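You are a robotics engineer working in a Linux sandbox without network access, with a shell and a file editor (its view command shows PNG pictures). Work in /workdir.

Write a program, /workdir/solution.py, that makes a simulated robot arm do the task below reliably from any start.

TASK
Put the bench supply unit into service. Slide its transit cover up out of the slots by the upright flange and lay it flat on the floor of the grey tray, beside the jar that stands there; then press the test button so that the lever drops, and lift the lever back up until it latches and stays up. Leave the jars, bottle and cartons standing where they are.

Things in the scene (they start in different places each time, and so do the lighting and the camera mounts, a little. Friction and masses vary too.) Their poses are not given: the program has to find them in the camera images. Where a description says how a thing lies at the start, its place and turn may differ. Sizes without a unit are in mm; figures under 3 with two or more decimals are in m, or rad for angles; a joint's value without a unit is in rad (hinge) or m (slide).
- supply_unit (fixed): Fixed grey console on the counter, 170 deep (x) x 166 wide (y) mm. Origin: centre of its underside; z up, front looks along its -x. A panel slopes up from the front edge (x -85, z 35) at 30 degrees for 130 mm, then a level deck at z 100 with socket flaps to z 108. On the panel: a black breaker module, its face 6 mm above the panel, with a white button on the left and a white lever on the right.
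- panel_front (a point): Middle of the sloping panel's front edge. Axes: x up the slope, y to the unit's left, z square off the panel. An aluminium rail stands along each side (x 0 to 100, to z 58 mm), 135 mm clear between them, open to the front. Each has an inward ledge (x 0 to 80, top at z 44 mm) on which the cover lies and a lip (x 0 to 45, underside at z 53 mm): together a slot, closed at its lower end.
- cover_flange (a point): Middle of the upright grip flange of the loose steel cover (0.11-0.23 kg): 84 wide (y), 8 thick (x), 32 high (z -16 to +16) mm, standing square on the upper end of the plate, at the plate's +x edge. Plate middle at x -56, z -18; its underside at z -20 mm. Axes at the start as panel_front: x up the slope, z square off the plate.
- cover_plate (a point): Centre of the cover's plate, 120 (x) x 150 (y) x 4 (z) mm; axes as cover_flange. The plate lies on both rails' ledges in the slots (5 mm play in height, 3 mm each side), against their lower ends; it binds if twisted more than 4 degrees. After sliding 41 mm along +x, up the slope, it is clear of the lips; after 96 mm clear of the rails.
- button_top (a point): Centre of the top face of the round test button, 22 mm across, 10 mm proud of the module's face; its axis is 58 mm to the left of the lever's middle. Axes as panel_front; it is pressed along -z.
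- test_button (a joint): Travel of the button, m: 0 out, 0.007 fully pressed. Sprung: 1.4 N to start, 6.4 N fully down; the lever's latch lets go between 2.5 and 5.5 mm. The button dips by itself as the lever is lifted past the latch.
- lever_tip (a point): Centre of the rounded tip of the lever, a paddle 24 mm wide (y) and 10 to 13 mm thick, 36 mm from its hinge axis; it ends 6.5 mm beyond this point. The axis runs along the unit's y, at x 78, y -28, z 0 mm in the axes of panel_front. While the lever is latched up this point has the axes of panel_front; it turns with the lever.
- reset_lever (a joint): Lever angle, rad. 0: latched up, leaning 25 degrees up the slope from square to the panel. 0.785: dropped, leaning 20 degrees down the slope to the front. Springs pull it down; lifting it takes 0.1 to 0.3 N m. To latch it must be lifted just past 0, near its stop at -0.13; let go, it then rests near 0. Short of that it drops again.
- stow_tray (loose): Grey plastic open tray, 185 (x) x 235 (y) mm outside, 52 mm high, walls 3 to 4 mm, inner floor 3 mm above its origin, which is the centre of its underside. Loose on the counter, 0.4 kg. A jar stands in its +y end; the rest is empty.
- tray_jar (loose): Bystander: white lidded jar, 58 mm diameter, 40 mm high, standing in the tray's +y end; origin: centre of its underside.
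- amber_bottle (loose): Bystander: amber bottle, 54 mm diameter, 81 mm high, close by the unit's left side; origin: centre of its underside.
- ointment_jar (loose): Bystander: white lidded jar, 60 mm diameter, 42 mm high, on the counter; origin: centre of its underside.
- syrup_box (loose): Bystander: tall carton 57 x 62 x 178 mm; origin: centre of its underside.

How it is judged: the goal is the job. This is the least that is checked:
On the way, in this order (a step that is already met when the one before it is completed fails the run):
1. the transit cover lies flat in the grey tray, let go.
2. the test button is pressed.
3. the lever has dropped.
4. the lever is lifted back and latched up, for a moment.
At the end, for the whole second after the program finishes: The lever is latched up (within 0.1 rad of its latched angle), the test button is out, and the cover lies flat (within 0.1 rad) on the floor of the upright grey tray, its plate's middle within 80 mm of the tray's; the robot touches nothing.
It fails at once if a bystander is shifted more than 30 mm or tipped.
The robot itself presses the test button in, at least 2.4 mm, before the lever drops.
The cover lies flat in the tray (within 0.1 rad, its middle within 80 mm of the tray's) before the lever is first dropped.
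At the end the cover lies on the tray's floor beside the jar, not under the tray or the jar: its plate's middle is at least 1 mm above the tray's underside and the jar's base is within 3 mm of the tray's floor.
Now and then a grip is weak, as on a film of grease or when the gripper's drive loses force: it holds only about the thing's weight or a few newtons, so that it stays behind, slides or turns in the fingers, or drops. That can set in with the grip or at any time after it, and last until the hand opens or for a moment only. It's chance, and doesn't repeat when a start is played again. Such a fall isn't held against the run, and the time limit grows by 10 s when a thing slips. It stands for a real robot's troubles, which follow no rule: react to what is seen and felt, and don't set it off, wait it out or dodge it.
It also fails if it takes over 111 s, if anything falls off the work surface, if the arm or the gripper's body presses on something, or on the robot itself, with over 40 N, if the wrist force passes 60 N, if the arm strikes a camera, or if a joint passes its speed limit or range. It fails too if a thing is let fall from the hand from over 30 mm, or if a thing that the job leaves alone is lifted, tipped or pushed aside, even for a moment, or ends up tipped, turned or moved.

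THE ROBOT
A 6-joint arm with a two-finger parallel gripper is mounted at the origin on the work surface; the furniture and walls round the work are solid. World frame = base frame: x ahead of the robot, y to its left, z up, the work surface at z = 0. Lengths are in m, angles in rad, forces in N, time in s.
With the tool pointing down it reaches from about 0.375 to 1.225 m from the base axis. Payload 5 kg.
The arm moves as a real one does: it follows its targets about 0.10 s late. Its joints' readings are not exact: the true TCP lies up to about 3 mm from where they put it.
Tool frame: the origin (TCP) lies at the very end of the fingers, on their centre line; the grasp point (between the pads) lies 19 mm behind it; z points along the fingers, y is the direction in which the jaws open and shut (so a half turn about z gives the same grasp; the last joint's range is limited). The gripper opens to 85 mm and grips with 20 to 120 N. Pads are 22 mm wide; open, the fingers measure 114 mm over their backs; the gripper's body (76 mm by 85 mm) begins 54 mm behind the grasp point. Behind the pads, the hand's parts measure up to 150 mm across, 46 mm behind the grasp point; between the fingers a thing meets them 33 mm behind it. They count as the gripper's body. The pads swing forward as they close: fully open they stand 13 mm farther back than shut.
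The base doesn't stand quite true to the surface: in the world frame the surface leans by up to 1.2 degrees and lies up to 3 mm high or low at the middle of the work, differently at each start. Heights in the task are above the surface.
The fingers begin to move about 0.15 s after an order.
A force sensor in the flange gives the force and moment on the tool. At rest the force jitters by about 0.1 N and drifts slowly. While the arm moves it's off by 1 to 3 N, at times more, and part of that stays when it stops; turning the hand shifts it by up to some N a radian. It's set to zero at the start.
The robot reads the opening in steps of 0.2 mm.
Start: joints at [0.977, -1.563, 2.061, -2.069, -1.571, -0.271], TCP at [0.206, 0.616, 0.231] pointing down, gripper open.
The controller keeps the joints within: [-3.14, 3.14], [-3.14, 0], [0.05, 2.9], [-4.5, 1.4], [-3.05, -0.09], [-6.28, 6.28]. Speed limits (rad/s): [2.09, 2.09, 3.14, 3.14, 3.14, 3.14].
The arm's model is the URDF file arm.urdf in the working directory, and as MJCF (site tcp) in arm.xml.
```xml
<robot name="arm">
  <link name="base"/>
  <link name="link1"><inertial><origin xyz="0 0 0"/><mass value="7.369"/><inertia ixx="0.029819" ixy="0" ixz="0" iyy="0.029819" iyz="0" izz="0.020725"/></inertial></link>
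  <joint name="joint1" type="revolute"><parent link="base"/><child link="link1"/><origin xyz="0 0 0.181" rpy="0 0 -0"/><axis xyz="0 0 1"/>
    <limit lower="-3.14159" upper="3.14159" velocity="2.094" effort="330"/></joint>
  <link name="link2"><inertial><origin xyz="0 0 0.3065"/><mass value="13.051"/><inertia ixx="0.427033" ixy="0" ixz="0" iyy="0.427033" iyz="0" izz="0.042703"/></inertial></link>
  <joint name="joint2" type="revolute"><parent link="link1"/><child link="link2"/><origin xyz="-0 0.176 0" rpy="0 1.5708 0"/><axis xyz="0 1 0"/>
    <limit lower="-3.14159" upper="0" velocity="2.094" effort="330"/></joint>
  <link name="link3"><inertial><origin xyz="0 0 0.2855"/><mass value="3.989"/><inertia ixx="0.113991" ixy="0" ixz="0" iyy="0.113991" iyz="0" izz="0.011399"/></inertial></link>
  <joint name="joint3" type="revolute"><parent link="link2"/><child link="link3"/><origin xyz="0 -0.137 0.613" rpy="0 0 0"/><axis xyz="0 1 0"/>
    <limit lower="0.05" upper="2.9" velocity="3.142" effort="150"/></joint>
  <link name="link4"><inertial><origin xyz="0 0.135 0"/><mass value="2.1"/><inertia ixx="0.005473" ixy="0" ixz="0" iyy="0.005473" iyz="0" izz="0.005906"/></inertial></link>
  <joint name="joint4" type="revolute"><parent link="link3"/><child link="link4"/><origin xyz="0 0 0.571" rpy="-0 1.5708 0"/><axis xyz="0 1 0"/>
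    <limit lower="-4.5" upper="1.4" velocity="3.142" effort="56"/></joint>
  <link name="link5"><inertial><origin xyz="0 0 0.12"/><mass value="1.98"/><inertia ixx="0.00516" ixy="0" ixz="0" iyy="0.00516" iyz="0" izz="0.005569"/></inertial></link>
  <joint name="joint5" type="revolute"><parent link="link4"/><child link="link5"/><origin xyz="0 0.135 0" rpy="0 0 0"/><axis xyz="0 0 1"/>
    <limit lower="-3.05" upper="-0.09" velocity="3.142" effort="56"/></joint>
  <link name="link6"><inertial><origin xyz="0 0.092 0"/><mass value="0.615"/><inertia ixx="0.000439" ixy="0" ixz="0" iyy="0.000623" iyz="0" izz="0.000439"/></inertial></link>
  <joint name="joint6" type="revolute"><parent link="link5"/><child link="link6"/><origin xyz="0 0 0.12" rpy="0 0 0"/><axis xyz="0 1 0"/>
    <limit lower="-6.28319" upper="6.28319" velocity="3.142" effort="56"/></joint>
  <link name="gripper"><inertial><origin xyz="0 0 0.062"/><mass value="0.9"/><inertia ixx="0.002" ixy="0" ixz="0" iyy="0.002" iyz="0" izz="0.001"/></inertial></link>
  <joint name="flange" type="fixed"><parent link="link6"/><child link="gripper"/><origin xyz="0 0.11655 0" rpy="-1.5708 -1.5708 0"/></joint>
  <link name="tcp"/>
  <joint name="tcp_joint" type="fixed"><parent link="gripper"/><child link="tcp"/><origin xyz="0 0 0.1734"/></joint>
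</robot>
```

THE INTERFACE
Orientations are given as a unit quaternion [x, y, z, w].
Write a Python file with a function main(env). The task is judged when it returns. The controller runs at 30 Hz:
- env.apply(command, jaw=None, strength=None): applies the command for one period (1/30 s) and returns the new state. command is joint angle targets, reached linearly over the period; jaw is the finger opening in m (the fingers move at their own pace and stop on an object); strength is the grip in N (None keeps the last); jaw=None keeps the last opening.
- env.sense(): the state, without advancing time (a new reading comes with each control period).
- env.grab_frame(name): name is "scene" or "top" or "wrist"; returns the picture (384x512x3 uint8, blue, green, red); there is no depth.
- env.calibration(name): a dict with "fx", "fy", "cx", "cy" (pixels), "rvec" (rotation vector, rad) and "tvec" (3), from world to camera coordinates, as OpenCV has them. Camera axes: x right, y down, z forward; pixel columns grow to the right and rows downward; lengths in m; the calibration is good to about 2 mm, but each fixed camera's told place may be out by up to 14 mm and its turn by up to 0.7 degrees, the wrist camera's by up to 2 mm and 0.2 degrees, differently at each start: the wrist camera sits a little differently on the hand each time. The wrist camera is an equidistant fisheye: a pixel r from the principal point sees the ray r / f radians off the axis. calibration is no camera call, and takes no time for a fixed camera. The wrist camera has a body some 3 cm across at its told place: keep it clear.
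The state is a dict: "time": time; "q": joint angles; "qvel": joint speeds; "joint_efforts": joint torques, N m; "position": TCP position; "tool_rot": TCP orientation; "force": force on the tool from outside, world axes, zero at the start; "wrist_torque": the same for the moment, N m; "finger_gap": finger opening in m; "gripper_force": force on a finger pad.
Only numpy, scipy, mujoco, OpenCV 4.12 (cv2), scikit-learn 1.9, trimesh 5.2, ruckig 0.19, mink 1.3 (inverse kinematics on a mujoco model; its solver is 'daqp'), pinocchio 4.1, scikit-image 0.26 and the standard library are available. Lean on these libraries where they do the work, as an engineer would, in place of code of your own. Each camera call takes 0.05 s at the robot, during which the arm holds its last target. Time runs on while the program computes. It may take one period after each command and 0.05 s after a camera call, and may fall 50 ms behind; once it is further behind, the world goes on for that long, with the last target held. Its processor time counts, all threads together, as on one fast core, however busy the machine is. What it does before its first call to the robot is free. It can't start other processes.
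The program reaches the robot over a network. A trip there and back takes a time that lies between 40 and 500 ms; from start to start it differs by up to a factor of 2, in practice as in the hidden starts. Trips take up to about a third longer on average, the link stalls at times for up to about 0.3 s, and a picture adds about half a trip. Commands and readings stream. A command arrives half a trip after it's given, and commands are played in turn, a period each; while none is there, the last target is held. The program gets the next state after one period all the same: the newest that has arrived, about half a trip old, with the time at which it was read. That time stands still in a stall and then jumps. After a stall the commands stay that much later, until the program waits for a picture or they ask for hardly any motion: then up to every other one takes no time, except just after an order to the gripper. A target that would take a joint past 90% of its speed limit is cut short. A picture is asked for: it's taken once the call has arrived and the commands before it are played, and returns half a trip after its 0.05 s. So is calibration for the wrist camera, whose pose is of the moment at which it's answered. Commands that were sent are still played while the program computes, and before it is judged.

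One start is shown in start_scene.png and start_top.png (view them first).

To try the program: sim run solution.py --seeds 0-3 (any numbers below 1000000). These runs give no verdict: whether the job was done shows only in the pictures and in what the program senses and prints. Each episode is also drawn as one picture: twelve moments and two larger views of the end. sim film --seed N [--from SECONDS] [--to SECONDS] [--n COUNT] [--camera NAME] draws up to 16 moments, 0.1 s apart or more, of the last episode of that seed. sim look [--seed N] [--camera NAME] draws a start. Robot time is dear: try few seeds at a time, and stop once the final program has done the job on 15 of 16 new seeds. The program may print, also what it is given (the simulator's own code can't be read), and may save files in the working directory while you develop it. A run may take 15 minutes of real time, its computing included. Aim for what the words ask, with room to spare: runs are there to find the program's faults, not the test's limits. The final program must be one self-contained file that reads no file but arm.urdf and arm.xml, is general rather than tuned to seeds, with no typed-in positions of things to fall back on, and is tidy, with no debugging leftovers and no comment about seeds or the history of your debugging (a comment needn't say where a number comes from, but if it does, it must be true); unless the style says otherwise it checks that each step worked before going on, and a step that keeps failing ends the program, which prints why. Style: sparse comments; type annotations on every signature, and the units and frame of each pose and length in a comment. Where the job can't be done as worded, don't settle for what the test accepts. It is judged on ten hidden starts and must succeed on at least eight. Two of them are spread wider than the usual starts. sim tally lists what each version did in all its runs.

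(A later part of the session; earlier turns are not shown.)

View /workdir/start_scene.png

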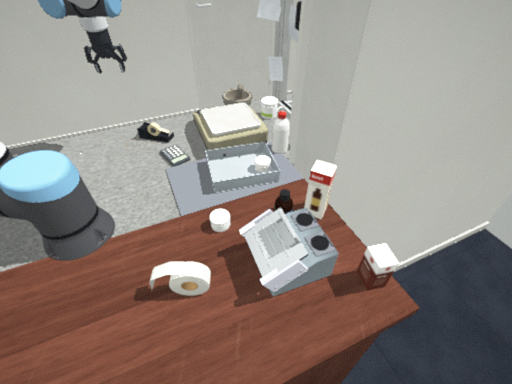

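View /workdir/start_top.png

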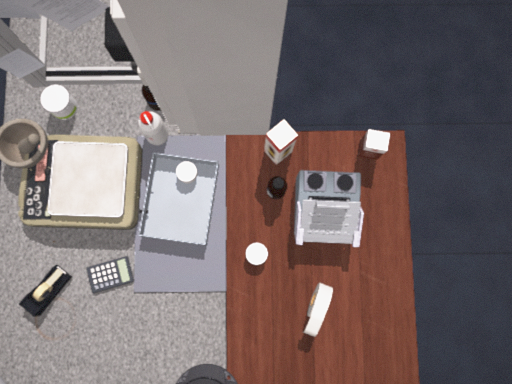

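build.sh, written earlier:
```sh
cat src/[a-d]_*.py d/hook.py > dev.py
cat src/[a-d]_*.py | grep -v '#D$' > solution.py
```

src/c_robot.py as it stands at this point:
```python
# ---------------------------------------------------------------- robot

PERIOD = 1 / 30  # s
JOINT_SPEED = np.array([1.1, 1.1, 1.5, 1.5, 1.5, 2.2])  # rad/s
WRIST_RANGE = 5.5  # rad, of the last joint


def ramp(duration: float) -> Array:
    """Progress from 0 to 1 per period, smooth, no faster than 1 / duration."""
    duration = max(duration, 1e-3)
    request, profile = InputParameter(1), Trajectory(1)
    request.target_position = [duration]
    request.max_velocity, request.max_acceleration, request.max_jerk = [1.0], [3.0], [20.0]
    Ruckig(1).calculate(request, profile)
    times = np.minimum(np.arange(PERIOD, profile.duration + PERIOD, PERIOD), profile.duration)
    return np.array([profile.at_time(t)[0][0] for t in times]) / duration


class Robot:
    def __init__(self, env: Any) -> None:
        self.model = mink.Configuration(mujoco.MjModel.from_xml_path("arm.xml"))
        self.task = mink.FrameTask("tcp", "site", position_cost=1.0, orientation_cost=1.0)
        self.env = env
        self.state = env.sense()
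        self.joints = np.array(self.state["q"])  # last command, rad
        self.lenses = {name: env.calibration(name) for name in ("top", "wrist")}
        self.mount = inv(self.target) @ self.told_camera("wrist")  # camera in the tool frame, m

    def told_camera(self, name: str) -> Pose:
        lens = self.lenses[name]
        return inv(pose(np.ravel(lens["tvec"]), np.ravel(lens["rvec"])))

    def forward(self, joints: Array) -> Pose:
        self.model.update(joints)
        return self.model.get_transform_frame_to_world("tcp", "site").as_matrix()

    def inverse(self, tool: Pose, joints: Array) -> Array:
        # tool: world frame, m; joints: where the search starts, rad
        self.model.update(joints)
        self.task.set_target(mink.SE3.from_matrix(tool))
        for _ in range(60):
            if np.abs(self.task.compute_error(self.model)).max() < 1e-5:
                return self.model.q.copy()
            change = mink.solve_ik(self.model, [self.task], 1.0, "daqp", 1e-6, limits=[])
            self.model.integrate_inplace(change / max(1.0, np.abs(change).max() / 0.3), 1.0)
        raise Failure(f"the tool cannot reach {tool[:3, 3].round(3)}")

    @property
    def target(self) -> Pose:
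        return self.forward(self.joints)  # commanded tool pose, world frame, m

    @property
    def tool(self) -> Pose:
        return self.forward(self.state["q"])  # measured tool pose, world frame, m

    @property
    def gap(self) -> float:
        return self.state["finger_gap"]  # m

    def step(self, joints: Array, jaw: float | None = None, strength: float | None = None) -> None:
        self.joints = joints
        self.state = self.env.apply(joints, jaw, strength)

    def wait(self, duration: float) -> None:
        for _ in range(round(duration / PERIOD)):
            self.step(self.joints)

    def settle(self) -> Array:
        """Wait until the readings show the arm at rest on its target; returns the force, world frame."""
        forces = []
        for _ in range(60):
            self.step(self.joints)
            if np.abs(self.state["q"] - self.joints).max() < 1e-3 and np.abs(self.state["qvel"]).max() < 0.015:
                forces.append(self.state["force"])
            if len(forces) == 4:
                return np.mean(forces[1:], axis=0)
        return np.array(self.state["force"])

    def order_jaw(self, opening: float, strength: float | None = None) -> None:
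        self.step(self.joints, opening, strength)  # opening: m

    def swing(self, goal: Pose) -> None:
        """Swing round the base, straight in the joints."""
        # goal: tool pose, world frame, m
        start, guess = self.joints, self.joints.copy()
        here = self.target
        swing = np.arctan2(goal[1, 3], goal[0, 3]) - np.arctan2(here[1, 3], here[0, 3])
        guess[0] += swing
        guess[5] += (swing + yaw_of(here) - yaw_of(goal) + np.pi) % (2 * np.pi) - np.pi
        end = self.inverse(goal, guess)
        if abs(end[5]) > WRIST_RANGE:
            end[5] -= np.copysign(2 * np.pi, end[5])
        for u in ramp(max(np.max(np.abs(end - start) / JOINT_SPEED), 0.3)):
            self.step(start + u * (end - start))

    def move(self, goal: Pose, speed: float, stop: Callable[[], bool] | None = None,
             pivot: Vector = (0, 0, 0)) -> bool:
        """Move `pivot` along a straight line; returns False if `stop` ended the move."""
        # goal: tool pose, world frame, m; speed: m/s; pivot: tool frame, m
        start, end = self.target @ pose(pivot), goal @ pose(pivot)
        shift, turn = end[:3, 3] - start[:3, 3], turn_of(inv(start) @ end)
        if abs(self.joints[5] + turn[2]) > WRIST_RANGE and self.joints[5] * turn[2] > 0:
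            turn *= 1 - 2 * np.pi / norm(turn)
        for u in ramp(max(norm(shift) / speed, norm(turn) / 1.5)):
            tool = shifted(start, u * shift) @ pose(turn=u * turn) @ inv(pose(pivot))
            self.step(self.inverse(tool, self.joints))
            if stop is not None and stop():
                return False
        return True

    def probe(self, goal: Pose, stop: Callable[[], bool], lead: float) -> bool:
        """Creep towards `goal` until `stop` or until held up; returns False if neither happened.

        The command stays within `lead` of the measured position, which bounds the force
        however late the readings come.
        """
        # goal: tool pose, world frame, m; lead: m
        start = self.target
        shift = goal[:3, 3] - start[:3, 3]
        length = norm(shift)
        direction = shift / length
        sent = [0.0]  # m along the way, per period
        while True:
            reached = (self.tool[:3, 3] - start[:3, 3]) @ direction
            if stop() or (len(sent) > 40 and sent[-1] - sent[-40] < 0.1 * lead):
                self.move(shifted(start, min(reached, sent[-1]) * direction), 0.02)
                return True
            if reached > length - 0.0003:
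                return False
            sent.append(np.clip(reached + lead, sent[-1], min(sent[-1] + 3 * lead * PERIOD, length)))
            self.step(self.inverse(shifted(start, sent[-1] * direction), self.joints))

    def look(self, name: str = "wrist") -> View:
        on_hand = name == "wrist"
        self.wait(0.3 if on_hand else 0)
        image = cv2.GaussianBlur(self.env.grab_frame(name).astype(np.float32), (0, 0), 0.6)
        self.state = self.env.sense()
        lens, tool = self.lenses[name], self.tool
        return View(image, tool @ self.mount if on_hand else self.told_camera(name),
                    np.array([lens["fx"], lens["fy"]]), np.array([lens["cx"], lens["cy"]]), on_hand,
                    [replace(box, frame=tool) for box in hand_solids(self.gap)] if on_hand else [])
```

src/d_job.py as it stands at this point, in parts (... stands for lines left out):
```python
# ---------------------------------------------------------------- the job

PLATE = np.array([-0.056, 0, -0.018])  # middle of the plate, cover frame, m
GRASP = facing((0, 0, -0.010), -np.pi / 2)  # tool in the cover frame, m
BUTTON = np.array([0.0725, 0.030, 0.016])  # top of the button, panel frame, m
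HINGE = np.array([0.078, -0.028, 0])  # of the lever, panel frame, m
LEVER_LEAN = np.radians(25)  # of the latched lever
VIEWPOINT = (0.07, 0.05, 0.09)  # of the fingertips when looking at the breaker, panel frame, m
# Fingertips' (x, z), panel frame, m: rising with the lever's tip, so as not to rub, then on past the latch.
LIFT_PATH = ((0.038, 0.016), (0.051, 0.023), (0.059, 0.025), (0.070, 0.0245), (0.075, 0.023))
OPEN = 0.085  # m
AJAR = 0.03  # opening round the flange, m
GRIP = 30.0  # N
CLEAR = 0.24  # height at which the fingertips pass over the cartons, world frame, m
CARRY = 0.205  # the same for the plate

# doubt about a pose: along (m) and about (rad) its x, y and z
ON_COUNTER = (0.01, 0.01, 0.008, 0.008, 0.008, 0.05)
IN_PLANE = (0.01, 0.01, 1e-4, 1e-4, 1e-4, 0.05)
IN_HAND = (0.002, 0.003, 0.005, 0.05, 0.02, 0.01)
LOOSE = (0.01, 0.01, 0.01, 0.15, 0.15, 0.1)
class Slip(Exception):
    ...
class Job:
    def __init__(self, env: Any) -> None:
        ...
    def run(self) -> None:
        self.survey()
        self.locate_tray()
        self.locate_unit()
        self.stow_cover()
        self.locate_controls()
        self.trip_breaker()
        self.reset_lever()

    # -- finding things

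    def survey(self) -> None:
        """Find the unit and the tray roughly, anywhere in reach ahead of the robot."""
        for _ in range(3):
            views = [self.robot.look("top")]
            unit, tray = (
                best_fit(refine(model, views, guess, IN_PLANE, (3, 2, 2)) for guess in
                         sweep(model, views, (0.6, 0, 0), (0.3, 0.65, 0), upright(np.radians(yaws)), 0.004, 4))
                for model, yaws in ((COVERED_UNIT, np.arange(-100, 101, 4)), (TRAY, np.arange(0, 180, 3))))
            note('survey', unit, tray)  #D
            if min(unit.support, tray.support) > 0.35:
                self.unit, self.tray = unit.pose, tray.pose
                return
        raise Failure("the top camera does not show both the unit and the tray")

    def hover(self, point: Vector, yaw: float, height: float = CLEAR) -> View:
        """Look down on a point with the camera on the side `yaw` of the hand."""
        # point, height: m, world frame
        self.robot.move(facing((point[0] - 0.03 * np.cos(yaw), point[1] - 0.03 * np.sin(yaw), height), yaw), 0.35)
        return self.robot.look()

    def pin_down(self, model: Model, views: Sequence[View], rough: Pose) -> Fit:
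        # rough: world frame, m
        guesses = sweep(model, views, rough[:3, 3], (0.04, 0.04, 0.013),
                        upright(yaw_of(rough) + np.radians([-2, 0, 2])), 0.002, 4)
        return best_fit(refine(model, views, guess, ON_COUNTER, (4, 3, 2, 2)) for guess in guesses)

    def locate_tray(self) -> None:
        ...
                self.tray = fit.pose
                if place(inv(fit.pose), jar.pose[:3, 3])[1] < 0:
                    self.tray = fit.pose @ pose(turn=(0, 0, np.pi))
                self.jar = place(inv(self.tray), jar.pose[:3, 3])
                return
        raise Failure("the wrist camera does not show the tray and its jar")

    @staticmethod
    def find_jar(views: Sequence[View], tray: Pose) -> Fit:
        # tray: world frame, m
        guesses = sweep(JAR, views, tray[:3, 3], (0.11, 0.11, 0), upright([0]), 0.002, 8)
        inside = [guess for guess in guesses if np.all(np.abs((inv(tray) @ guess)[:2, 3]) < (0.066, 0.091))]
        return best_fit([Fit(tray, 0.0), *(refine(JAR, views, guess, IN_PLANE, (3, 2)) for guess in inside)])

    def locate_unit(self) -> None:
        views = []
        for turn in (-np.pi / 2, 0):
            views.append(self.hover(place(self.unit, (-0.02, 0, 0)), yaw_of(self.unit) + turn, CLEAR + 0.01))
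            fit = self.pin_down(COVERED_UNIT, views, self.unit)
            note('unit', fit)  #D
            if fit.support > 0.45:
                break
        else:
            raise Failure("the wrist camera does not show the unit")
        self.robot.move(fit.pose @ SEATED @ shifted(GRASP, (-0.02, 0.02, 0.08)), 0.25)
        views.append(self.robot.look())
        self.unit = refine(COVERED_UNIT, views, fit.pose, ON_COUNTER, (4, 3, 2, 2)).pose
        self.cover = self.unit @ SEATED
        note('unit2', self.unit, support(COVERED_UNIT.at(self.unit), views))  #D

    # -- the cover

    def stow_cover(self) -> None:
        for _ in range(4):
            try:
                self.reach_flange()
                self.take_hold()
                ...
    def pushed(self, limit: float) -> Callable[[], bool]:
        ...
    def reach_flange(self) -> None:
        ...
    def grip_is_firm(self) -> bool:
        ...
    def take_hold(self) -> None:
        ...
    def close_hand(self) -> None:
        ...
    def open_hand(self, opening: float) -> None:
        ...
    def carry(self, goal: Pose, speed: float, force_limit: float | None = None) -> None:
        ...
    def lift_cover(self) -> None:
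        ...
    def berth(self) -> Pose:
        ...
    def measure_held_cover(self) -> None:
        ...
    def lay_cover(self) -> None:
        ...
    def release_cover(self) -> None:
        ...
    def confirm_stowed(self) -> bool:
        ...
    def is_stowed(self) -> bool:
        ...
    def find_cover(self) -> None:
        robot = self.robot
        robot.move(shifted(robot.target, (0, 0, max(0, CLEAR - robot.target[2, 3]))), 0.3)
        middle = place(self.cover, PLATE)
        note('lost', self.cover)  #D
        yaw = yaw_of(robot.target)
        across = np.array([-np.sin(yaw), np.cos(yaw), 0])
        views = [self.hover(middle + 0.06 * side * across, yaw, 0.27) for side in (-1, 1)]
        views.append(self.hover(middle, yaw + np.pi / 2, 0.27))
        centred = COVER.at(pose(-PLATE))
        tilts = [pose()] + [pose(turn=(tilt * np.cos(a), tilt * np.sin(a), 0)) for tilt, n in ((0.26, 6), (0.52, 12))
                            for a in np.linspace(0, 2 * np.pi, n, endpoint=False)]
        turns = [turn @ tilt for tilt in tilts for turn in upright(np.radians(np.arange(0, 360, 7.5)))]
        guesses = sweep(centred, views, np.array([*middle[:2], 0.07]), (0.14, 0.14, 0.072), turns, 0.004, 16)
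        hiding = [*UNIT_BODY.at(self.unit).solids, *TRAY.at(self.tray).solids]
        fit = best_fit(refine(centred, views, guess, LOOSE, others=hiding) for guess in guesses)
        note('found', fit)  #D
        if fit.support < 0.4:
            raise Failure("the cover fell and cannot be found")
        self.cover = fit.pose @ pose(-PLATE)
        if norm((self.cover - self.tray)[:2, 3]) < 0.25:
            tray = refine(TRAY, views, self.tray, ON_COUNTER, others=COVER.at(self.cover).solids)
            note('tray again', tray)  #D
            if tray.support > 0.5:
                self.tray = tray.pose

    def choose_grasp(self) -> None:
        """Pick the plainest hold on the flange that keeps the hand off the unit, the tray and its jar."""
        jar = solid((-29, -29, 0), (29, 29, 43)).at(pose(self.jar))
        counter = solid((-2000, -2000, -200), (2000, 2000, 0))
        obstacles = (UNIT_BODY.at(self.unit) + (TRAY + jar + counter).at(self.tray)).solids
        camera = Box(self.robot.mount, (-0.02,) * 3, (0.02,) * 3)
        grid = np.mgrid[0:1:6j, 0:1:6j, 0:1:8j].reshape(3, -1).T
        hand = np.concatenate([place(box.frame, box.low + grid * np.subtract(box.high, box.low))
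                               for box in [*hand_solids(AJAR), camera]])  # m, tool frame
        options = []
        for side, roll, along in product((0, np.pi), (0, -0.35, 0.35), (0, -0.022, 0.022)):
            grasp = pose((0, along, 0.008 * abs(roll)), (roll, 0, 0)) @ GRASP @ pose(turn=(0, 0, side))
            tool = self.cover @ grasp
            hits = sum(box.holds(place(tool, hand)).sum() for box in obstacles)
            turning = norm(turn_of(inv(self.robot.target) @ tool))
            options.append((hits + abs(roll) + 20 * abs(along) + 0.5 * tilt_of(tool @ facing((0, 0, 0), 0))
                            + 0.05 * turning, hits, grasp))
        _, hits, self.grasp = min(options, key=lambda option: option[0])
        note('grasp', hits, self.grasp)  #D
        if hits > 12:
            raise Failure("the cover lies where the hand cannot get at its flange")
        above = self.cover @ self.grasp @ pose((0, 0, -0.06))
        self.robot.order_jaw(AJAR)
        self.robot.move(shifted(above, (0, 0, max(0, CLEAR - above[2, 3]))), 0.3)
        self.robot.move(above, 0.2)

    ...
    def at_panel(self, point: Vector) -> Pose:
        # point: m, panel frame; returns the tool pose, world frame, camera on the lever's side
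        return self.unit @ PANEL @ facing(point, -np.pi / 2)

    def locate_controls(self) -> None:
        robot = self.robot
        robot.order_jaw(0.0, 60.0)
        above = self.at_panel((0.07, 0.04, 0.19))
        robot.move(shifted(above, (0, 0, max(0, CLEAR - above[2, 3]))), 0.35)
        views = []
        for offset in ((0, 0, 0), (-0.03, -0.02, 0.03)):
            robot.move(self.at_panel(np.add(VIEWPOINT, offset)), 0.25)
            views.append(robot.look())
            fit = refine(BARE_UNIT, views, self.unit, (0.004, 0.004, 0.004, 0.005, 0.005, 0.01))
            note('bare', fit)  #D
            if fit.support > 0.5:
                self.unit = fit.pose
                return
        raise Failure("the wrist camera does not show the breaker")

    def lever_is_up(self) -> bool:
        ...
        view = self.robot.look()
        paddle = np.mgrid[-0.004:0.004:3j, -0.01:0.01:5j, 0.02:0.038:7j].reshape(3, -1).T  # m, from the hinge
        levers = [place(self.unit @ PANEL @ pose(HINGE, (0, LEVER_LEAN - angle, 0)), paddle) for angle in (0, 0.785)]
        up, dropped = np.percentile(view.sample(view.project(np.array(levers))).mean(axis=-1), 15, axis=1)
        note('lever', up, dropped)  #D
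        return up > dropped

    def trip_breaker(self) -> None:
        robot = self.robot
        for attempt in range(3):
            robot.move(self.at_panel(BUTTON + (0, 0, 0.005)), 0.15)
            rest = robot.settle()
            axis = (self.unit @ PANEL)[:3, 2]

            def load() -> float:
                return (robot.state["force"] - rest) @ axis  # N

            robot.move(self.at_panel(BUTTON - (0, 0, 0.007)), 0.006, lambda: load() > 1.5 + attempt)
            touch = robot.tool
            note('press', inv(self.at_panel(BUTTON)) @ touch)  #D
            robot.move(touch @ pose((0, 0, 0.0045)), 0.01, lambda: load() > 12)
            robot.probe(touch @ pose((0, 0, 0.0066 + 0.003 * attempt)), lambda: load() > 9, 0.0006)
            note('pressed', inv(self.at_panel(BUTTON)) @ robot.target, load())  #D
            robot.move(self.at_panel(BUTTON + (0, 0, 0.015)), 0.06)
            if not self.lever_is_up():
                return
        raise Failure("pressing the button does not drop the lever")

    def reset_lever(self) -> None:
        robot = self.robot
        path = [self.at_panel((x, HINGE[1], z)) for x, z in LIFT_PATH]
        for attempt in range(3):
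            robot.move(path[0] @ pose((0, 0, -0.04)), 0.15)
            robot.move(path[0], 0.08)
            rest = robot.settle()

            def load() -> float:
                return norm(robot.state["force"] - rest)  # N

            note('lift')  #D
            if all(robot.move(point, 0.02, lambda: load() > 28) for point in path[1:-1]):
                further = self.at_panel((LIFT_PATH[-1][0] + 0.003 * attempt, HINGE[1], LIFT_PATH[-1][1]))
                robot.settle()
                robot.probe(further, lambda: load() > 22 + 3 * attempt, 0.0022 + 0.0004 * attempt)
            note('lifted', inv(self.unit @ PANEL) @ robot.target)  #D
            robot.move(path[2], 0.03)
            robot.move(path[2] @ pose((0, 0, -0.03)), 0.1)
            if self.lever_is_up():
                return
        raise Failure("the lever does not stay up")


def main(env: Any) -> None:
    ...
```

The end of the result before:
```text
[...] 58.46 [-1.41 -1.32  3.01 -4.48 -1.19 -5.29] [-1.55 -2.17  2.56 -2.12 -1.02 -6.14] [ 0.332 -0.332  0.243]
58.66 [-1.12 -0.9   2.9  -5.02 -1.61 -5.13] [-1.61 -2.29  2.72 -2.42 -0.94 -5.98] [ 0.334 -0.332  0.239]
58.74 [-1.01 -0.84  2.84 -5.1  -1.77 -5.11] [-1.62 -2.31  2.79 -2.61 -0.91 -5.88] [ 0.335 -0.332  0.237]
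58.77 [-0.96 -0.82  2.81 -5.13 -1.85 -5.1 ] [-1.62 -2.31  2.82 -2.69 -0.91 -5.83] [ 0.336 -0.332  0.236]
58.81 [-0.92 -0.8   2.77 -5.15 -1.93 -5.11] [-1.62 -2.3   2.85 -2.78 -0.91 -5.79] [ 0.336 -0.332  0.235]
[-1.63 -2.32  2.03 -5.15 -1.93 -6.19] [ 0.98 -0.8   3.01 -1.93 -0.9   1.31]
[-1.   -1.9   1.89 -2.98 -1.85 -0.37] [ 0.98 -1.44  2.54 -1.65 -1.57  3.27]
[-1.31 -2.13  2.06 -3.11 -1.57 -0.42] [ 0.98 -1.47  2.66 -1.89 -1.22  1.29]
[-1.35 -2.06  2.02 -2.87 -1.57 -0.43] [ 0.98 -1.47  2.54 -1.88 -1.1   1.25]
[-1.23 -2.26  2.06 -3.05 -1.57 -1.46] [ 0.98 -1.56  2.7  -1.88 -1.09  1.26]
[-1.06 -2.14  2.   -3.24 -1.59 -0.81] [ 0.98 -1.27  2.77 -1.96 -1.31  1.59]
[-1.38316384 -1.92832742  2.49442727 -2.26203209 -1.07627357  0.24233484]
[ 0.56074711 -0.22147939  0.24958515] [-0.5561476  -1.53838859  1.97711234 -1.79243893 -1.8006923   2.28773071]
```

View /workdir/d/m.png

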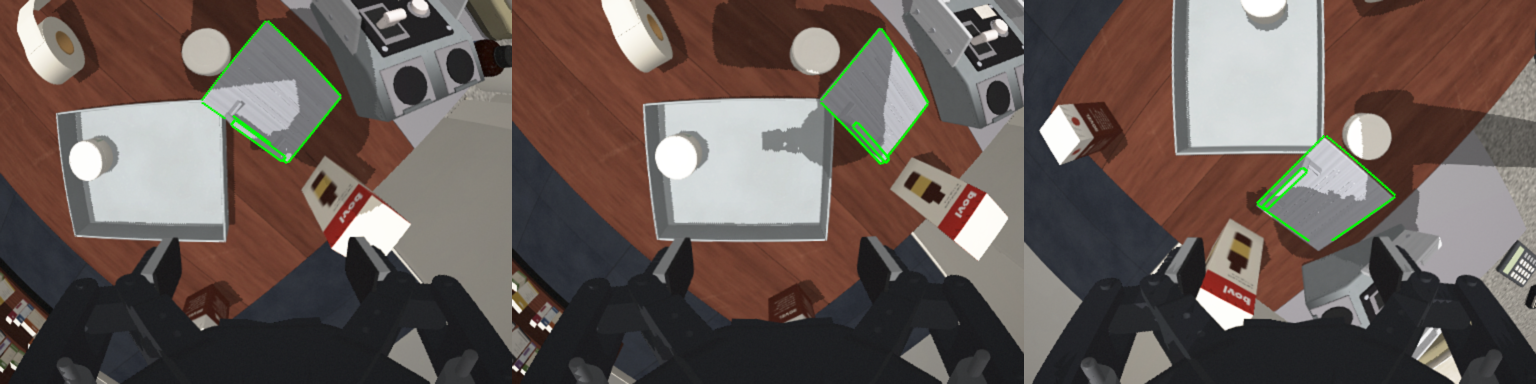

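```bash
cd /workdir; for s in $(seq 100 179); do f=$(sim look --seed $s --camera top | awk '{print $2}'); mv $f d/look_top_$s.png; done; cat > d/t4.py <<'E'
exec(open('d/vis.py').read())
v0=load(69587)[1][0]
out=[]
for s in range(100,180):
    v=replace(v0,image=cv2.GaussianBlur(cv2.imread(f'd/look_top_{s}.png').astype('f4'),(0,0),.6));views=[v]
    r=[sorted((refine(model, views, guess, IN_PLANE, (3, 2, 2)) for guess in sweep(model, views, (0.6, 0, 0), (0.3, 0.65, 0), upright(np.radians(yaws)), 0.004, 4)),key=lambda f:-f.support) for model, yaws in ((COVERED_UNIT, np.arange(-100, 101, 4)), (TRAY, np.arange(0, 180, 3)))]
    u,t=r[0][0],r[1][0]
    out.append([s,*u.pose[:2,3],norm(u.pose[:2,3]),np.degrees(yaw_of(u.pose)),u.support,*t.pose[:2,3],t.support])
    cv2.imwrite(f'd/o_{s}.png',draw(v,[COVERED_UNIT.at(u.pose),TRAY.at(t.pose)],1)[80:320,110:450])
o=np.array(out);np.set_printoptions(suppress=True,linewidth=150);print(o.min(0).round(3),o.max(0).round(3),sep='\n');np.save('d/range.npy',o)
for c in (3,5,8):print(o[o[:,c].argsort()[:5]].round(3))
tile([cv2.imread(f'd/o_{int(s)}.png') for c in (3,5,8) for s in o[o[:,c].argsort()[:4],0]],4)
E
python d/t4.py
```

View /workdir/d/m.png

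```text
[100.      0.44   -0.443   0.492 -48.637   0.518   0.43   -0.432   0.421]
[179.      0.618   0.56    0.781  92.765   0.903   0.603   0.094   0.865]
[[164.      0.491   0.032   0.492 -44.407   0.688   0.518  -0.293   0.786]
 [177.      0.449  -0.246   0.512   7.952   0.857   0.505   0.068   0.672]
 [102.      0.516   0.003   0.516 -33.743   0.875   0.525  -0.409   0.635]
 [178.      0.465  -0.235   0.521  27.395   0.785   0.573   0.04    0.611]
 [121.      0.521   0.014   0.521   0.807   0.856   0.505  -0.234   0.865]]
[[173.      0.545   0.56    0.781  92.765   0.518   0.504   0.063   0.615]
 [170.      0.503  -0.235   0.555  23.839   0.674   0.544   0.087   0.602]
 [140.      0.592   0.083   0.597 -18.493   0.675   0.5    -0.217   0.523]
 [106.      0.459  -0.395   0.606   4.421   0.681   0.47   -0.039   0.578]
 [126.      0.535   0.035   0.537 -15.65    0.685   0.503  -0.386   0.702]]
[[136.      0.618  -0.072   0.623  -2.989   0.874   0.448  -0.416   0.421]
 [129.      0.44   -0.438   0.621 -11.672   0.799   0.571  -0.024   0.515]
 [140.      0.592   0.083   0.597 -18.493   0.675   0.5    -0.217   0.523]
 [104.      0.543  -0.021   0.543 -13.721   0.715   0.582  -0.356   0.524]
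 [166.      0.453  -0.383   0.593 -17.611   0.902   0.573   0.073   0.55 ]]
```

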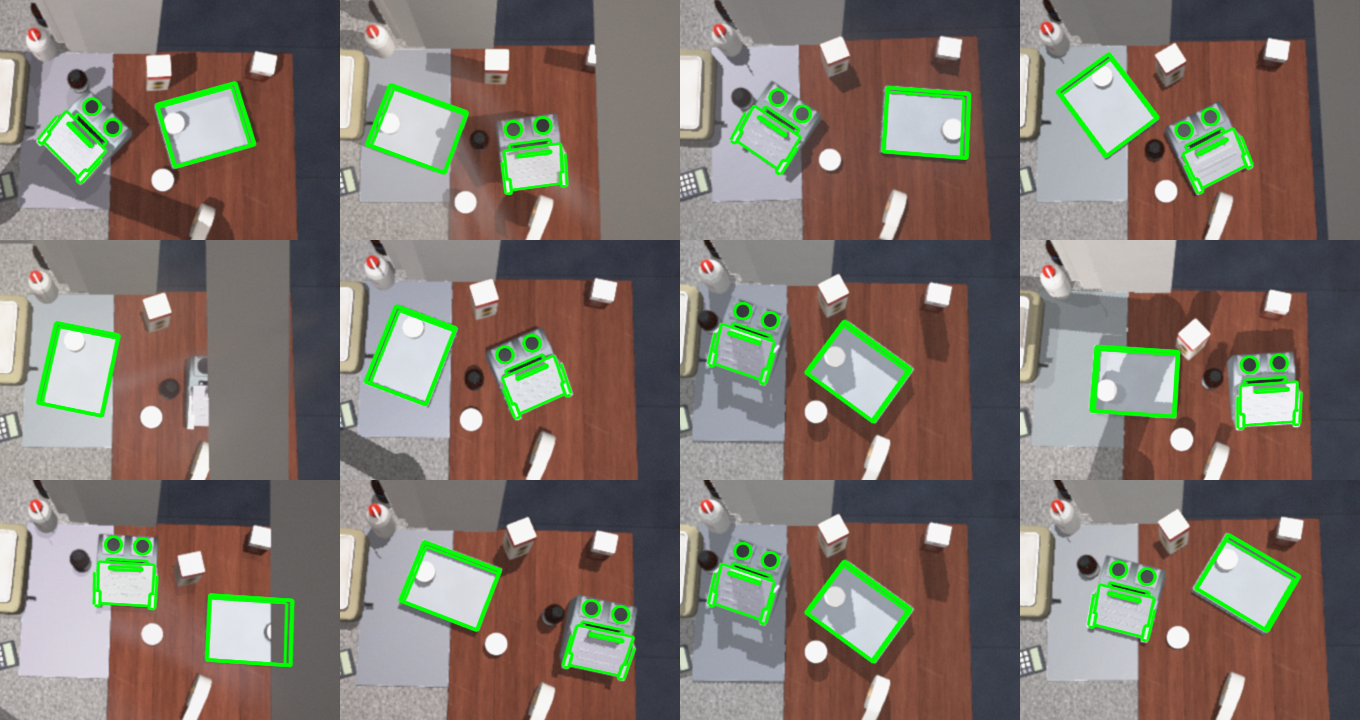

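```bash
cd /workdir; python - <<'E'
def rep(a,b):
    global s
    assert a in s,a
    s=s.replace(a,b)
s=open('src/c_robot.py').read()
a=s.index("        start, end = self.target @ pose(pivot)");b=s.index("            if stop is not None")
s=s[:a]+'''        start, end = self.target @ pose(pivot), goal @ pose(pivot)
        shift = end[:3, 3] - start[:3, 3]
        lean = Rotation.align_vectors(end[:3, 2], start[:3, 2])[0].as_rotvec()  # world frame
        spin = yaw_of(inv(pose(turn=lean) @ start) @ end)  # about the fingers
        if abs(self.joints[5] + spin) > WRIST_RANGE and self.joints[5] * spin > 0 and abs(spin) > 0.3:
            spin -= np.copysign(2 * np.pi, spin)
        for u in ramp(max(norm(shift) / speed, norm(lean) / 0.8, abs(spin) / 1.7)):
            tool = pose(turn=u * lean) @ start @ pose(turn=(0, 0, u * spin))
            tool[:3, 3] = start[:3, 3] + u * shift
            self.step(self.inverse(tool @ inv(pose(pivot)), self.joints))
'''+s[b:]
rep("WRIST_RANGE = 5.5  # rad, of the last joint","WRIST_RANGE = 5.0  # rad: a move that would turn the last joint further goes the other way round")
rep("""        if abs(end[5]) > WRIST_RANGE:
            end[5] -= np.copysign(2 * np.pi, end[5])
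""","")
rep("""                return self.model.q.copy()
""","""                low, high = self.model.model.jnt_range.T
                if np.any((self.model.q < low + 0.01) | (self.model.q > high - 0.01)):
                    break
                return self.model.q.copy()
""")
open('src/c_robot.py','w').write(s)

s=open('src/d_job.py').read()
rep("""        self.survey()
        self.locate_tray()
        self.locate_unit()
""","""        overviews = self.survey()
        self.locate_tray(overviews)
        self.locate_unit(overviews)
""")
a=s.index("    def survey(");b=s.index("    def hover(")
s=s[:a]+'''    def survey(self) -> list[View]:
        """Two views of the whole counter, as the top camera's may be partly blocked."""
        top = self.robot.look("top")
        self.robot.swing(facing(np.add(ZONE_CENTRE, (-0.03, 0, 0.36)), 0))
        return [top, self.robot.look()]

    @staticmethod
    def sightings(model: Model, overviews: Sequence[View], yaws: Array) -> list[Pose]:
        """Where each view shows the model best, world frame, the most convincing first."""
        fits = [best_fit(refine(model, [view], guess, ON_COUNTER if view.fisheye else IN_PLANE, (3, 2, 2))
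                         for guess in sweep(model, [view], ZONE_CENTRE, ZONE_EXTENT, upright(yaws), 0.004, 4))
                for view in overviews]
        note('sightings', *fits)  #D
        return [fit.pose for fit in sorted(fits, key=lambda fit: -fit.support) if fit.support > 0.3]

'''+s[b:]
a=s.index("        guesses = sweep(model, views, rough");b=s.index("    @staticmethod\n    def find_jar")
s=s[:a]+'''        guesses = sweep(model, views, np.array([*rough[:2, 3], 0]), (0.04, 0.04, 0.017),
                        upright(yaw_of(rough) + np.radians([-2, 0, 2])), 0.002, 4)
        return best_fit(refine(model, views, guess, ON_COUNTER, (4, 3, 2, 2)) for guess in guesses)

    def locate_tray(self, overviews: Sequence[View]) -> None:
        for rough in self.sightings(TRAY, overviews, np.radians(np.arange(0, 180, 3))):
            views = [overviews[-1]]
            for yaw in (-np.pi / 2, 0):
                views.append(self.hover(rough[:3, 3], yaw))
                fit = self.pin_down(TRAY, views, rough)
                jar = self.find_jar(views, fit.pose)
                note('tray', fit, jar, place(inv(fit.pose), jar.pose[:3, 3]))  #D
                if fit.support > 0.45 and jar.support > 0.4:
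                    flipped = place(inv(fit.pose), jar.pose[:3, 3])[1] < 0
                    self.tray = fit.pose @ pose(turn=(0, 0, np.pi * flipped))
                    self.jar = place(inv(self.tray), jar.pose[:3, 3])
                    return
        raise Failure("the cameras do not show the tray and its jar")

'''+s[b:]
a=s.index("    def locate_unit(");b=s.index("    # -- the cover")
s=s[:a]+'''    def locate_unit(self, overviews: Sequence[View]) -> None:
        for rough in self.sightings(COVERED_UNIT, overviews, np.radians(np.arange(-90, 91, 4))):
            views = [self.hover(place(rough, (-0.02, 0, 0)), yaw_of(rough) - np.pi / 2)]
            fit = self.pin_down(COVERED_UNIT, views, rough)
            note('unit', fit)  #D
            if fit.support > 0.5:
                self.robot.move(fit.pose @ SEATED @ shifted(GRASP, (0, 0.02, 0.07)), 0.25)
                views.append(self.robot.look())
                self.unit = refine(COVERED_UNIT, views, fit.pose, ON_COUNTER, (4, 3, 2, 2)).pose
                self.cover = self.unit @ SEATED
                note('unit2', self.unit, support(COVERED_UNIT.at(self.unit), views))  #D
                return
        raise Failure("the cameras do not show the unit with its cover on")

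'''+s[b:]
rep("OPEN = 0.085","ZONE_CENTRE, ZONE_EXTENT = np.array([0.53, -0.17, 0]), (0.17, 0.43, 0)  # searched counter, world frame, m\nOPEN = 0.085")
rep("""        above = self.at_panel((0.07, 0.04, 0.19))
        robot.move(shifted(above, (0, 0, max(0, CLEAR - above[2, 3]))), 0.35)
""","""        robot.move(facing((*place(self.unit, (-0.06, 0.03, 0))[:2], CLEAR), yaw_of(self.unit) - np.pi / 2), 0.35)
""")
rep("((0, 0, 0), (-0.03, -0.02, 0.03))","((0, 0, 0), (0.03, -0.02, 0.02))")
rep("""        across = np.array([-np.sin(yaw), np.cos(yaw), 0])
        views = [self.hover(middle + 0.06 * side * across, yaw, 0.27) for side in (-1, 1)]
        views.append(self.hover(middle, yaw + np.pi / 2, 0.27))
""","""        views = [self.hover(middle + offset, yaw, 0.27) for offset in ((-0.02, 0.07, 0), (-0.02, -0.07, 0), (-0.1, 0, 0))]
""")
a=s.index("        options = []");b=s.index("        note('grasp'")
s=s[:a]+'''        options = []
        for side, roll, pitch, along in product((0, np.pi), (0, -0.25, 0.25, -0.5, 0.5), (0, -0.2, 0.2, -0.4, 0.4),
                                                (0, -0.022, 0.022)):
            cover = self.cover @ pose(turn=(0, pitch, 0))  # as the closing fingers will right it
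            grasp = pose((0, along, 0.008 * abs(roll)), (roll, 0, 0)) @ GRASP @ pose(turn=(0, 0, side))
            tool = cover @ grasp
            lean = -tool[:3, 2]  # from the fingertips to the wrist
            if lean[0] < 0.14 and lean[2] > 0.8:  # never far out, where there may be a wall
                points = place(tool, hand)
                hits = sum(box.holds(points).sum() for box in obstacles)
                turning = norm(turn_of(inv(self.robot.target) @ tool))
                cost = hits + abs(roll) + 3 * abs(pitch) + 20 * abs(along) + norm(lean[:2]) + 0.05 * turning
                options.append((cost, hits, cover, grasp))
        if not options:
            raise Failure("the cover lies too steeply to be picked up")
        _, hits, self.cover, self.grasp = min(options, key=lambda option: option[0])
'''+s[b:]
rep("np.mgrid[0:1:6j, 0:1:6j, 0:1:8j]","np.mgrid[0:1:5j, 0:1:5j, 0:1:6j]")
rep("if hits > 12:","if hits > 6:")
rep("note('grasp', hits, self.grasp)","note('grasp', hits, self.grasp, self.cover)")
open('src/d_job.py','w').write(s)
E
cat > d/t5.py <<'E'
exec(open('d/vis.py').read())
class E:
    def sense(s): return {'q':np.array([-.4,-1.8,2.2,-2.,-1.57,1.3])}
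    def calibration(s,n): return dict(tvec=[0,0,0],rvec=[0,0,0])
r=Robot(E());r.model.model.jnt_range[2,1]=3.14
for rad in (.46,.48,.5,.53):
  for yaw in (0,.4,-.4,.75,-.75):
    U=pose((rad,0,0),(0,0,yaw));P=lambda p:U@PANEL@facing(p,-np.pi/2);o=[]
    for T in (U@SEATED@shifted(GRASP,(0,.02,.07)),U@SEATED@GRASP,P(VIEWPOINT),P(BUTTON),P((.038,-.028,.056)),P((.038,-.028,.016))):
        try:o.append(round(r.inverse(T,r.joints)[2],2))
        except Failure:o.append(9)
    print(rad,yaw,np.array(o))
E
python d/t5.py; python -c "
import numpy as np
o=np.load('d/range.npy');o=o[o[:,0]!=173];rel=o[:,4]-np.degrees(np.arctan2(o[:,2],o[:,1]));print(np.c_[o[:,0],o[:,3],rel][o[:,3].argsort()[:16]].round(2))"
```

```text
0.46 0 [2.73 2.78 2.84 2.88 2.91 2.95]
0.46 0.4 [2.68 2.74 2.79 2.86 2.81 2.85]
0.46 -0.4 [2.7  2.76 2.77 2.82 2.92 2.94]
0.46 0.75 [2.6  2.65 2.71 2.77 2.69 2.72]
0.46 -0.75 [2.62 2.7  2.66 2.72 2.83 2.85]
0.48 0 [2.71 2.75 2.82 2.85 2.9  2.92]
0.48 0.4 [2.67 2.71 2.79 2.83 2.8  2.82]
0.48 -0.4 [2.68 2.73 2.75 2.78 2.9  2.91]
0.48 0.75 [2.58 2.63 2.7  2.75 2.67 2.7 ]
0.48 -0.75 [2.6  2.67 2.63 2.69 2.8  2.82]
0.5 0 [2.69 2.72 2.8  2.82 2.87 2.88]
0.5 0.4 [2.65 2.68 2.77 2.8  2.78 2.79]
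0.5 -0.4 [2.65 2.7  2.72 2.75 2.86 2.87]
0.5 0.75 [2.56 2.6  2.68 2.72 2.64 2.67]
0.5 -0.75 [2.57 2.63 2.6  2.65 2.77 2.78]
0.53 0 [2.66 2.68 2.76 2.76 2.83 2.83]
0.53 0.4 [2.62 2.64 2.74 2.75 2.74 2.75]
0.53 -0.4 [2.61 2.65 2.67 2.7  2.81 2.81]
0.53 0.75 [2.53 2.56 2.65 2.68 2.6  2.62]
0.53 -0.75 [2.53 2.59 2.55 2.6  2.72 2.73]
[[164.     0.49 -48.09]
 [177.     0.51  36.7 ]
 [102.     0.52 -34.08]
 [178.     0.52  54.2 ]
 [121.     0.52  -0.75]
 [112.     0.53 -43.8 ]
 [111.     0.53 -16.45]
 [108.     0.53 -33.48]
 [146.     0.53 -22.66]
 [126.     0.54 -19.42]
 [117.     0.54 -35.05]
 [107.     0.54   1.85]
 [144.     0.54  23.57]
 [104.     0.54 -11.46]
 [157.     0.55  16.78]
 [158.     0.55  26.57]]
```

```bash
cd /workdir; python - <<'E'
def rep(a,b):
    global s
    assert a in s,a
    s=s.replace(a,b)
s=open('src/d_job.py').read()
a=s.index("VIEWPOINT =");b=s.index("ZONE_CENTRE, Z")
s=s[:a]+'''# The breaker is worked with the front finger of the open hand, which keeps the wrist away from the base.
FINGER_TO_TCP = np.array([0.0427, 0, -0.013])  # from the lower edge of that finger's pad, panel axes, m
PRESS = BUTTON + (0.0035, 0, 0)  # the pad's edge when the fingertip is on the button, panel frame, m
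VIEWPOINT = np.array([0.055, 0.05, 0.095])  # the same when looking at the breaker
# The same as (x, z): it rises with the lever, so as not to rub, and ends beyond the lever's stop.
LIFT_PATH = ((0.051, 0.020), (0.066, 0.027), (0.073, 0.0285), (0.082, 0.0285), (0.095, 0.025))
'''+s[b:]
rep("""        # point: m, panel frame; returns the tool pose, world frame, camera on the lever's side
        return self.unit @ PANEL @ facing(point, -np.pi / 2)""","""        # point: the front pad's edge, m, panel frame; returns the tool pose, world frame
        return self.unit @ PANEL @ facing(point + FINGER_TO_TCP, -np.pi / 2)""")
rep("robot.order_jaw(0.0, 60.0)","robot.order_jaw(OPEN, 100.0)")
rep("(-0.06, 0.03, 0)","(-0.03, 0.03, 0)")
rep("np.add(VIEWPOINT, offset)","VIEWPOINT + offset")
a=s.index("    def trip_breaker");s=s[:a]+s[a:].replace("BUTTON","PRESS")
rep("""                further = self.at_panel((LIFT_PATH[-1][0] + 0.003 * attempt, HINGE[1], LIFT_PATH[-1][1]))
                robot.settle()
                robot.probe(further, lambda: load() > 22 + 3 * attempt, 0.0022 + 0.0004 * attempt)""","""                robot.probe(path[-1], lambda: load() > 17 + 4 * attempt, 0.0022 + 0.0004 * attempt)""")
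open('src/d_job.py','w').write(s)
E
sed -i 's/(place(P,s\[.position.\])\*1e3)/((place(P,s["position"])-FINGER_TO_TCP)*1e3)/' d/vis.py
python d/t5.py | head -12; sh build.sh; echo "0" > d/drop.txt; sim run dev.py --seeds 121,173,164 | grep -v "carry True" | tee d/out.txt;cat > d/t6.py <<'E'
exec(open('d/vis.py').read())
import re
for k in re.findall(r'log (\d+)',open('d/out.txt').read()):
  L,V=load(k);t=[x[0] for x in L['notes'] if x[2][0] in('lift','lifted')];print(k,max(q[2] for q,s in L['steps']))
  if t: ptrace(L,t[0]+.7,t[1]+.5,6);print()
E
python d/t6.py
```

```text
0.46 0 [2.73 2.78 2.86 2.88 2.91 2.95]
0.46 0.4 [2.68 2.74 2.8  2.86 2.81 2.85]
0.46 -0.4 [2.7  2.76 2.79 2.82 2.92 2.94]
0.46 0.75 [2.6  2.65 2.71 2.77 2.69 2.72]
0.46 -0.75 [2.62 2.7  2.67 2.72 2.83 2.85]
0.48 0 [2.71 2.75 2.84 2.85 2.9  2.92]
0.48 0.4 [2.67 2.71 2.79 2.83 2.8  2.82]
0.48 -0.4 [2.68 2.73 2.77 2.78 2.9  2.91]
0.48 0.75 [2.58 2.63 2.7  2.75 2.67 2.7 ]
0.48 -0.75 [2.6  2.67 2.64 2.69 2.8  2.82]
0.5 0 [2.69 2.72 2.82 2.82 2.87 2.88]
0.5 0.4 [2.65 2.68 2.78 2.8  2.78 2.79]
seed 121: ran (98.88 s, 15.46 s of it while the program computed)
  peaks (forces smoothed over 0.04 s; joint_speed as a share of its limit): {'wrist_N': 6.67, 'joint_speed': 0.53}
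  printed:
      3.1 sightings [ 487.7 -292.7    0. ][-0.  -0.   5.9] s=0.84 [ 498.1 -281.4    6.9][-0.   0.4  6.6] s=0.78
      5.8 tray [ 496.1 -281.6    7.6][ 0.2 -0.7  6.6] s=0.70 [ 512.6 -361.     7.6][ 0.  0. -0.] s=0.64 [ 0.0073 -0.0807  0.0002]
      5.8 sightings [506.3 -38.6   0. ][-0.   0.  -0.1] s=0.86 [514.6 -30.7   9.5][-0.1  0.3  0.6] s=0.90
      9.1 unit [513.8 -30.4   7.7][0.1 0.5 0.8] s=0.87
     11.3 unit2 [513.5 -30.1   7. ][0.3 0.6 0.8] 0.8104
     15.9 grip 0.0074 34.8816
     23.7 held [-0.7  0.7  0.6][-0.4 -0.3  0. ] 0.8806
     27.3 held [-0.7  0.7  0.6][-0.3 -0.3  0. ] 0.822
     31.9 touch True -0.0039 0.0074 34.9411
     34.8 stowed [ 1.2 -4.   6.1][-1.   3.3  0.1] 0.6894
    The cover is not seen flat in the tray
     35.6 lost [ 494.  -301.2   36.6][ -0.4   3.5 -83.3]
     40.1 found [ 484.  -357.9   27.4][ -6.5 -32.  -80.7] s=0.51
     40.1 tray again [ 494.8 -280.6    8. ][  -0.3    0.2 -173.4] s=0.85
     40.1 grasp 0 [  0. -22. -10.][180.   0. -90.] [ 492.2 -395.1   72.3][ -6.5 -32.  -80.7]
     50.2 grip 0.0 0.0
    Looking for the cover again: the fingers missed the flange
     52.8 lost [ 492.2 -395.1   72.3][ -6.5 -32.  -80.7]
     57.7 found [ 471.  -235.6   66. ][ 1.7 30.9 97. ] s=0.53
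     57.7 tray again [ 494.2 -280.9    7.6][   0.2    0.3 -173.5] s=0.83
     57.7 grasp 3 [ 0.  -4.8 -4.8][-180.    28.6   90. ] [ 464.6 -178.6   52.6][ 1.5  8.  96.3]
     67.5 grip 0.003 28.8035
    Looking for the cover again: the fingers missed the flange
     70.1 lost [ 464.6 -178.6   52.6][ 1.5  8.  96.3]
     75.0 found [ 471.2 -235.2   72.1][-11.7   1.1  97. ] s=0.51
     75.0 tray again [ 497.1 -289.9    7.4][   0.     0.3 -172.9] s=0.84
     75.0 grasp 0 [  0.   0. -10.][180.   0.  90.] [ 460.8 -179.7   88.7][-11.7   1.1  97. ]
     84.2 grip 0.0 0.0
    Looking for the cover again: the fingers missed the flange
     86.8 lost [ 460.8 -179.7   88.7][-11.7   1.1  97. ]
     91.3 found [ 472.3 -234.7   53.7][ 2.8  1.1 96.9] s=0.52
     91.3 tray again [ 496.9 -289.6    7.8][   0.     0.2 -172.9] s=0.82
     91.3 grasp 0 [  0.   0. -10.][180.   0.  90.] [ 466.4 -178.7   70.6][ 2.8  1.1 96.9]
    Stopped: the cover could not be brought into the tray
    log 83370
seed 173: ran (81.58 s, 2.04 s of it while the program computed)
  peaks (forces smoothed over 0.04 s; joint_speed as a share of its limit): {'wrist_N': 38.15, 'joint_speed': 0.7}
  printed:
      3.2 sightings [504.4  37.    0. ][-0. -0. 79.] s=0.62 [508.   38.4   4.8][ 0.5 -1.  79.3] s=0.76
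      6.2 tray [507.9  37.8   5.9][ 0.5 -0.7 79.1] s=0.68 [590.9  53.4   5.9][-0. -0.  0.] s=0.69 [ 0.0309 -0.0786  0.0003]
      6.2 sightings [599.7   4.1   0. ][  0.    0.  -10.8] s=0.24 [ 454.6 -353.2    7.6][-0.3  0.3 -0.8] s=0.90
     10.2 unit [ 452.7 -350.7    6.8][-0.2  0.9 -1.2] s=0.90
     12.8 unit2 [ 452.5 -350.7    6.3][-0.2  0.9 -1.2] 0.8731
     17.7 grip 0.0079 13.72
    The grip feels weak: gripping again
     19.6 grip 0.0074 34.9521
     28.2 held [-0.9  1.1 -4.3][-0.6  1.4  0.4] 0.9276
     32.3 held [-0.8  1.1 -4.3][-0.5  1.4  0.2] 0.9174
     36.7 touch True -0.0014 0.0074 35.5392
     39.7 stowed [ 0.7 -0.5 -1. ][-0.7 -0.5 -0.1] 0.816
     43.6 bare [ 452.5 -350.2    6.3][-0.1  0.7 -1.2] s=0.90
     47.8 press [ 0.  -0.   0.2][-0.  0. -0.]
     51.4 pressed [ 0.  -0.   6.8][-0.  0. -0.] 6.1226
     53.6 lever 51.903343 220.05872
     57.2 lift
     62.0 lifted [123.9 -28.   15.7][-180.   -0.  -90.]
     65.0 lever 51.698677 220.33875
     68.5 lift
     75.9 lifted [132.6 -28.   13.4][-180.   -0.  -90.]
     79.2 lever 175.19093 49.86849
    Done: the cover is in the tray and the lever is latched up
    log 13285
seed 164: ran (74.29 s, 2.03 s of it while the program computed)
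  peaks (forces smoothed over 0.04 s; joint_speed as a share of its limit): {'wrist_N': 28.42, 'joint_speed': 0.67}
  printed:
      3.0 sightings [ 528.3 -327.1    0. ][-0.  -0.  17.2] s=0.85 [ 525.3 -317.2    8.5][-0.5  0.7 17. ] s=0.87
      5.6 tray [ 525.  -317.     9.1][-0.3  0.6 16.9] s=0.86 [ 529.1 -232.9    9.1][-0. -0. -0.] s=0.86 [0.0284 0.0793 0.0007]
      5.6 sightings [493.6  -6.7   0. ][  0.    0.  -42.7] s=0.79 [492.3  -0.8   8.7][ -0.1   0.4 -42.6] s=0.87
      9.1 unit [4.942e+02 2.000e-01 7.100e+00][ -0.5   0.2 -42.7] s=0.89
     11.5 unit2 [494.   -0.    7.2][ -0.7   0.2 -42.8] 0.8341
     15.9 grip 0.0074 34.8228
     24.3 held [-0.9  0.9 -2.1][-0.3  0.5  0.4] 0.9342
     28.0 held [-0.7  0.7 -1.7][-0.3  0.3  0.1] 0.9403
     33.1 touch True -0.0057 0.0074 34.9368
     36.0 stowed [ 0.8  0.3 -4.9][-0.4  0.1 -0.1] 0.8278
     40.0 bare [4.942e+02 2.000e-01 7.000e+00][ -0.5  -0.  -42.8] s=0.89
     43.6 press [-0.  -0.  -0.3][ 0. -0. -0.]
     46.3 pressed [-0.  -0.   6.3][ 0. -0. -0.] 6.7319
     48.5 lever 59.274227 173.23807
     51.5 lift
     56.0 lifted [123.1 -28.   15.9][-180.    0.  -90.]
     58.9 lever 59.019817 172.929
     62.0 lift
     69.0 lifted [131.8 -28.   13.6][-180.   -0.  -90.]
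     72.3 lever 157.23148 46.90107
    Done: the cover is in the tray and the lever is latched up
    log 45014
seed 121 drawn, picture: /workdir/pics/film_17_121.png
seed 164 drawn, picture: /workdir/pics/film_17_164.png
seed 173 drawn, picture: /workdir/pics/film_17_173.png
3 run
83370 2.7682888743287846
13285 2.5916841509451567
58.07 [ 51.9 -28.   20.4] [0. 0. 0.] 85.0 0.0
58.27 [ 54.8 -28.   21.8] [-0.6  0.3 -0.7] 85.0 0.0
58.48 [ 58.4 -28.   23.5] [-0.3 -0.  -0.5] 85.0 0.0
58.68 [ 60.9 -28.   24.7] [-4.7 -0.6 -0.8] 85.0 1.9
58.88 [ 64.2 -28.   26.2] [-3.5 -1.  -2.5] 85.0 1.5
59.06 [ 65.6 -27.9  26.8] [-3.5 -0.5 -2.9] 85.0 1.4
59.27 [ 66.  -27.9  26.9] [-3.5 -0.8 -2.1] 85.0 1.6
59.42 [ 66.9 -27.9  27.1] [-4.3 -0.4 -0.3] 85.0 2.0
59.67 [ 70.6 -28.   28. ] [-5.1  0.1  1.6] 85.0 2.3
59.88 [ 72.6 -28.   28.4] [-4.1 -0.7 -0.2] 85.0 2.0
60.06 [ 72.8 -28.   28.4] [-4.2 -1.  -0.1] 85.0 2.0
60.23 [ 73.7 -28.   28.5] [-5.1 -0.5  2.1] 85.0 2.2
60.40 [ 75.9 -28.1  28.5] [-9.1 -0.6  5.5] 85.0 4.4
60.61 [ 78.5 -28.1  28.5] [-12.1  -1.3   6. ] 85.0 5.8
60.76 [ 80.4 -28.1  28.4] [-14.   -2.9   3.1] 85.0 6.4
61.07 [ 81.  -28.   28.3] [-15.5  -4.1   3. ] 85.0 7.4
61.27 [ 81.  -28.   28.3] [-15.3  -4.1   3.1] 85.0 7.4
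61.39 [ 81.1 -28.   28.3] [-16.2  -3.9   4.1] 85.0 7.8
61.64 [ 82.8 -28.1  28.1] [-6.5 -2.1 -0.3] 85.0 2.9
61.83 [ 82.8 -28.1  28.1] [-6.4 -2.2 -0.5] 85.0 2.9
62.02 [ 82.8 -28.1  28.1] [-6.5 -2.2 -0.2] 85.0 2.9
62.20 [ 82.3 -28.1  28.3] [-4.9 -1.7 -1.2] 85.0 1.9

45014 2.7200079018188577
52.33 [ 53.7 -28.   21.3] [0. 0. 0.] 85.0 0.0
52.52 [ 56.6 -28.   22.6] [-0.6 -0.3 -0. ] 85.0 0.0
52.74 [ 60.2 -28.1  24.4] [-2.9  1.  -2. ] 85.0 1.5
52.94 [ 63.5 -28.1  25.9] [-2.9 -0.  -2.1] 85.0 1.5
53.14 [ 65.3 -28.1  26.8] [-3.4 -0.4 -1.7] 85.0 1.4
53.33 [ 65.5 -28.1  26.9] [-3.1 -0.5 -1.6] 85.0 1.4
53.52 [ 66.  -28.1  27. ] [-3.8 -0.1 -0.5] 85.0 1.7
53.73 [ 68.4 -28.1  27.5] [-5.1 -0.2  2.9] 85.0 2.3
53.85 [ 70.2 -28.1  27.9] [-4.5 -0.7  2.1] 85.0 2.2
54.11 [ 72.4 -28.1  28.4] [-3.7 -0.  -0.5] 85.0 1.9
54.33 [ 72.9 -28.1  28.4] [-4.3 -0.2  1.4] 85.0 2.0
54.54 [ 74.7 -28.1  28.4] [-6.2 -0.5  4.3] 85.0 2.8
54.75 [ 77.7 -28.2  28.2] [-11.8  -1.    5.7] 85.0 5.7
54.93 [ 79.6 -28.3  28.1] [-14.1  -0.1   5.3] 85.0 7.1
55.12 [ 80.  -28.3  28. ] [-15.3   0.4   5.8] 85.0 7.8
55.35 [ 80.  -28.3  28. ] [-15.8  -0.1   6.5] 85.0 7.9
55.48 [ 80.2 -28.3  28. ] [-16.5  -0.3   7.4] 85.0 8.3
55.74 [ 80.7 -28.3  28. ] [-13.2  -0.9   5.4] 85.0 6.9
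55.92 [ 80.5 -28.2  28. ] [-12.6  -0.3   4.5] 85.0 6.7
56.13 [ 79.7 -28.3  28.3] [-9.   0.5 -2.6] 85.0 3.9
56.33 [ 79.3 -28.2  28.6] [-6.8 -0.1 -2.6] 85.0 3.1
```

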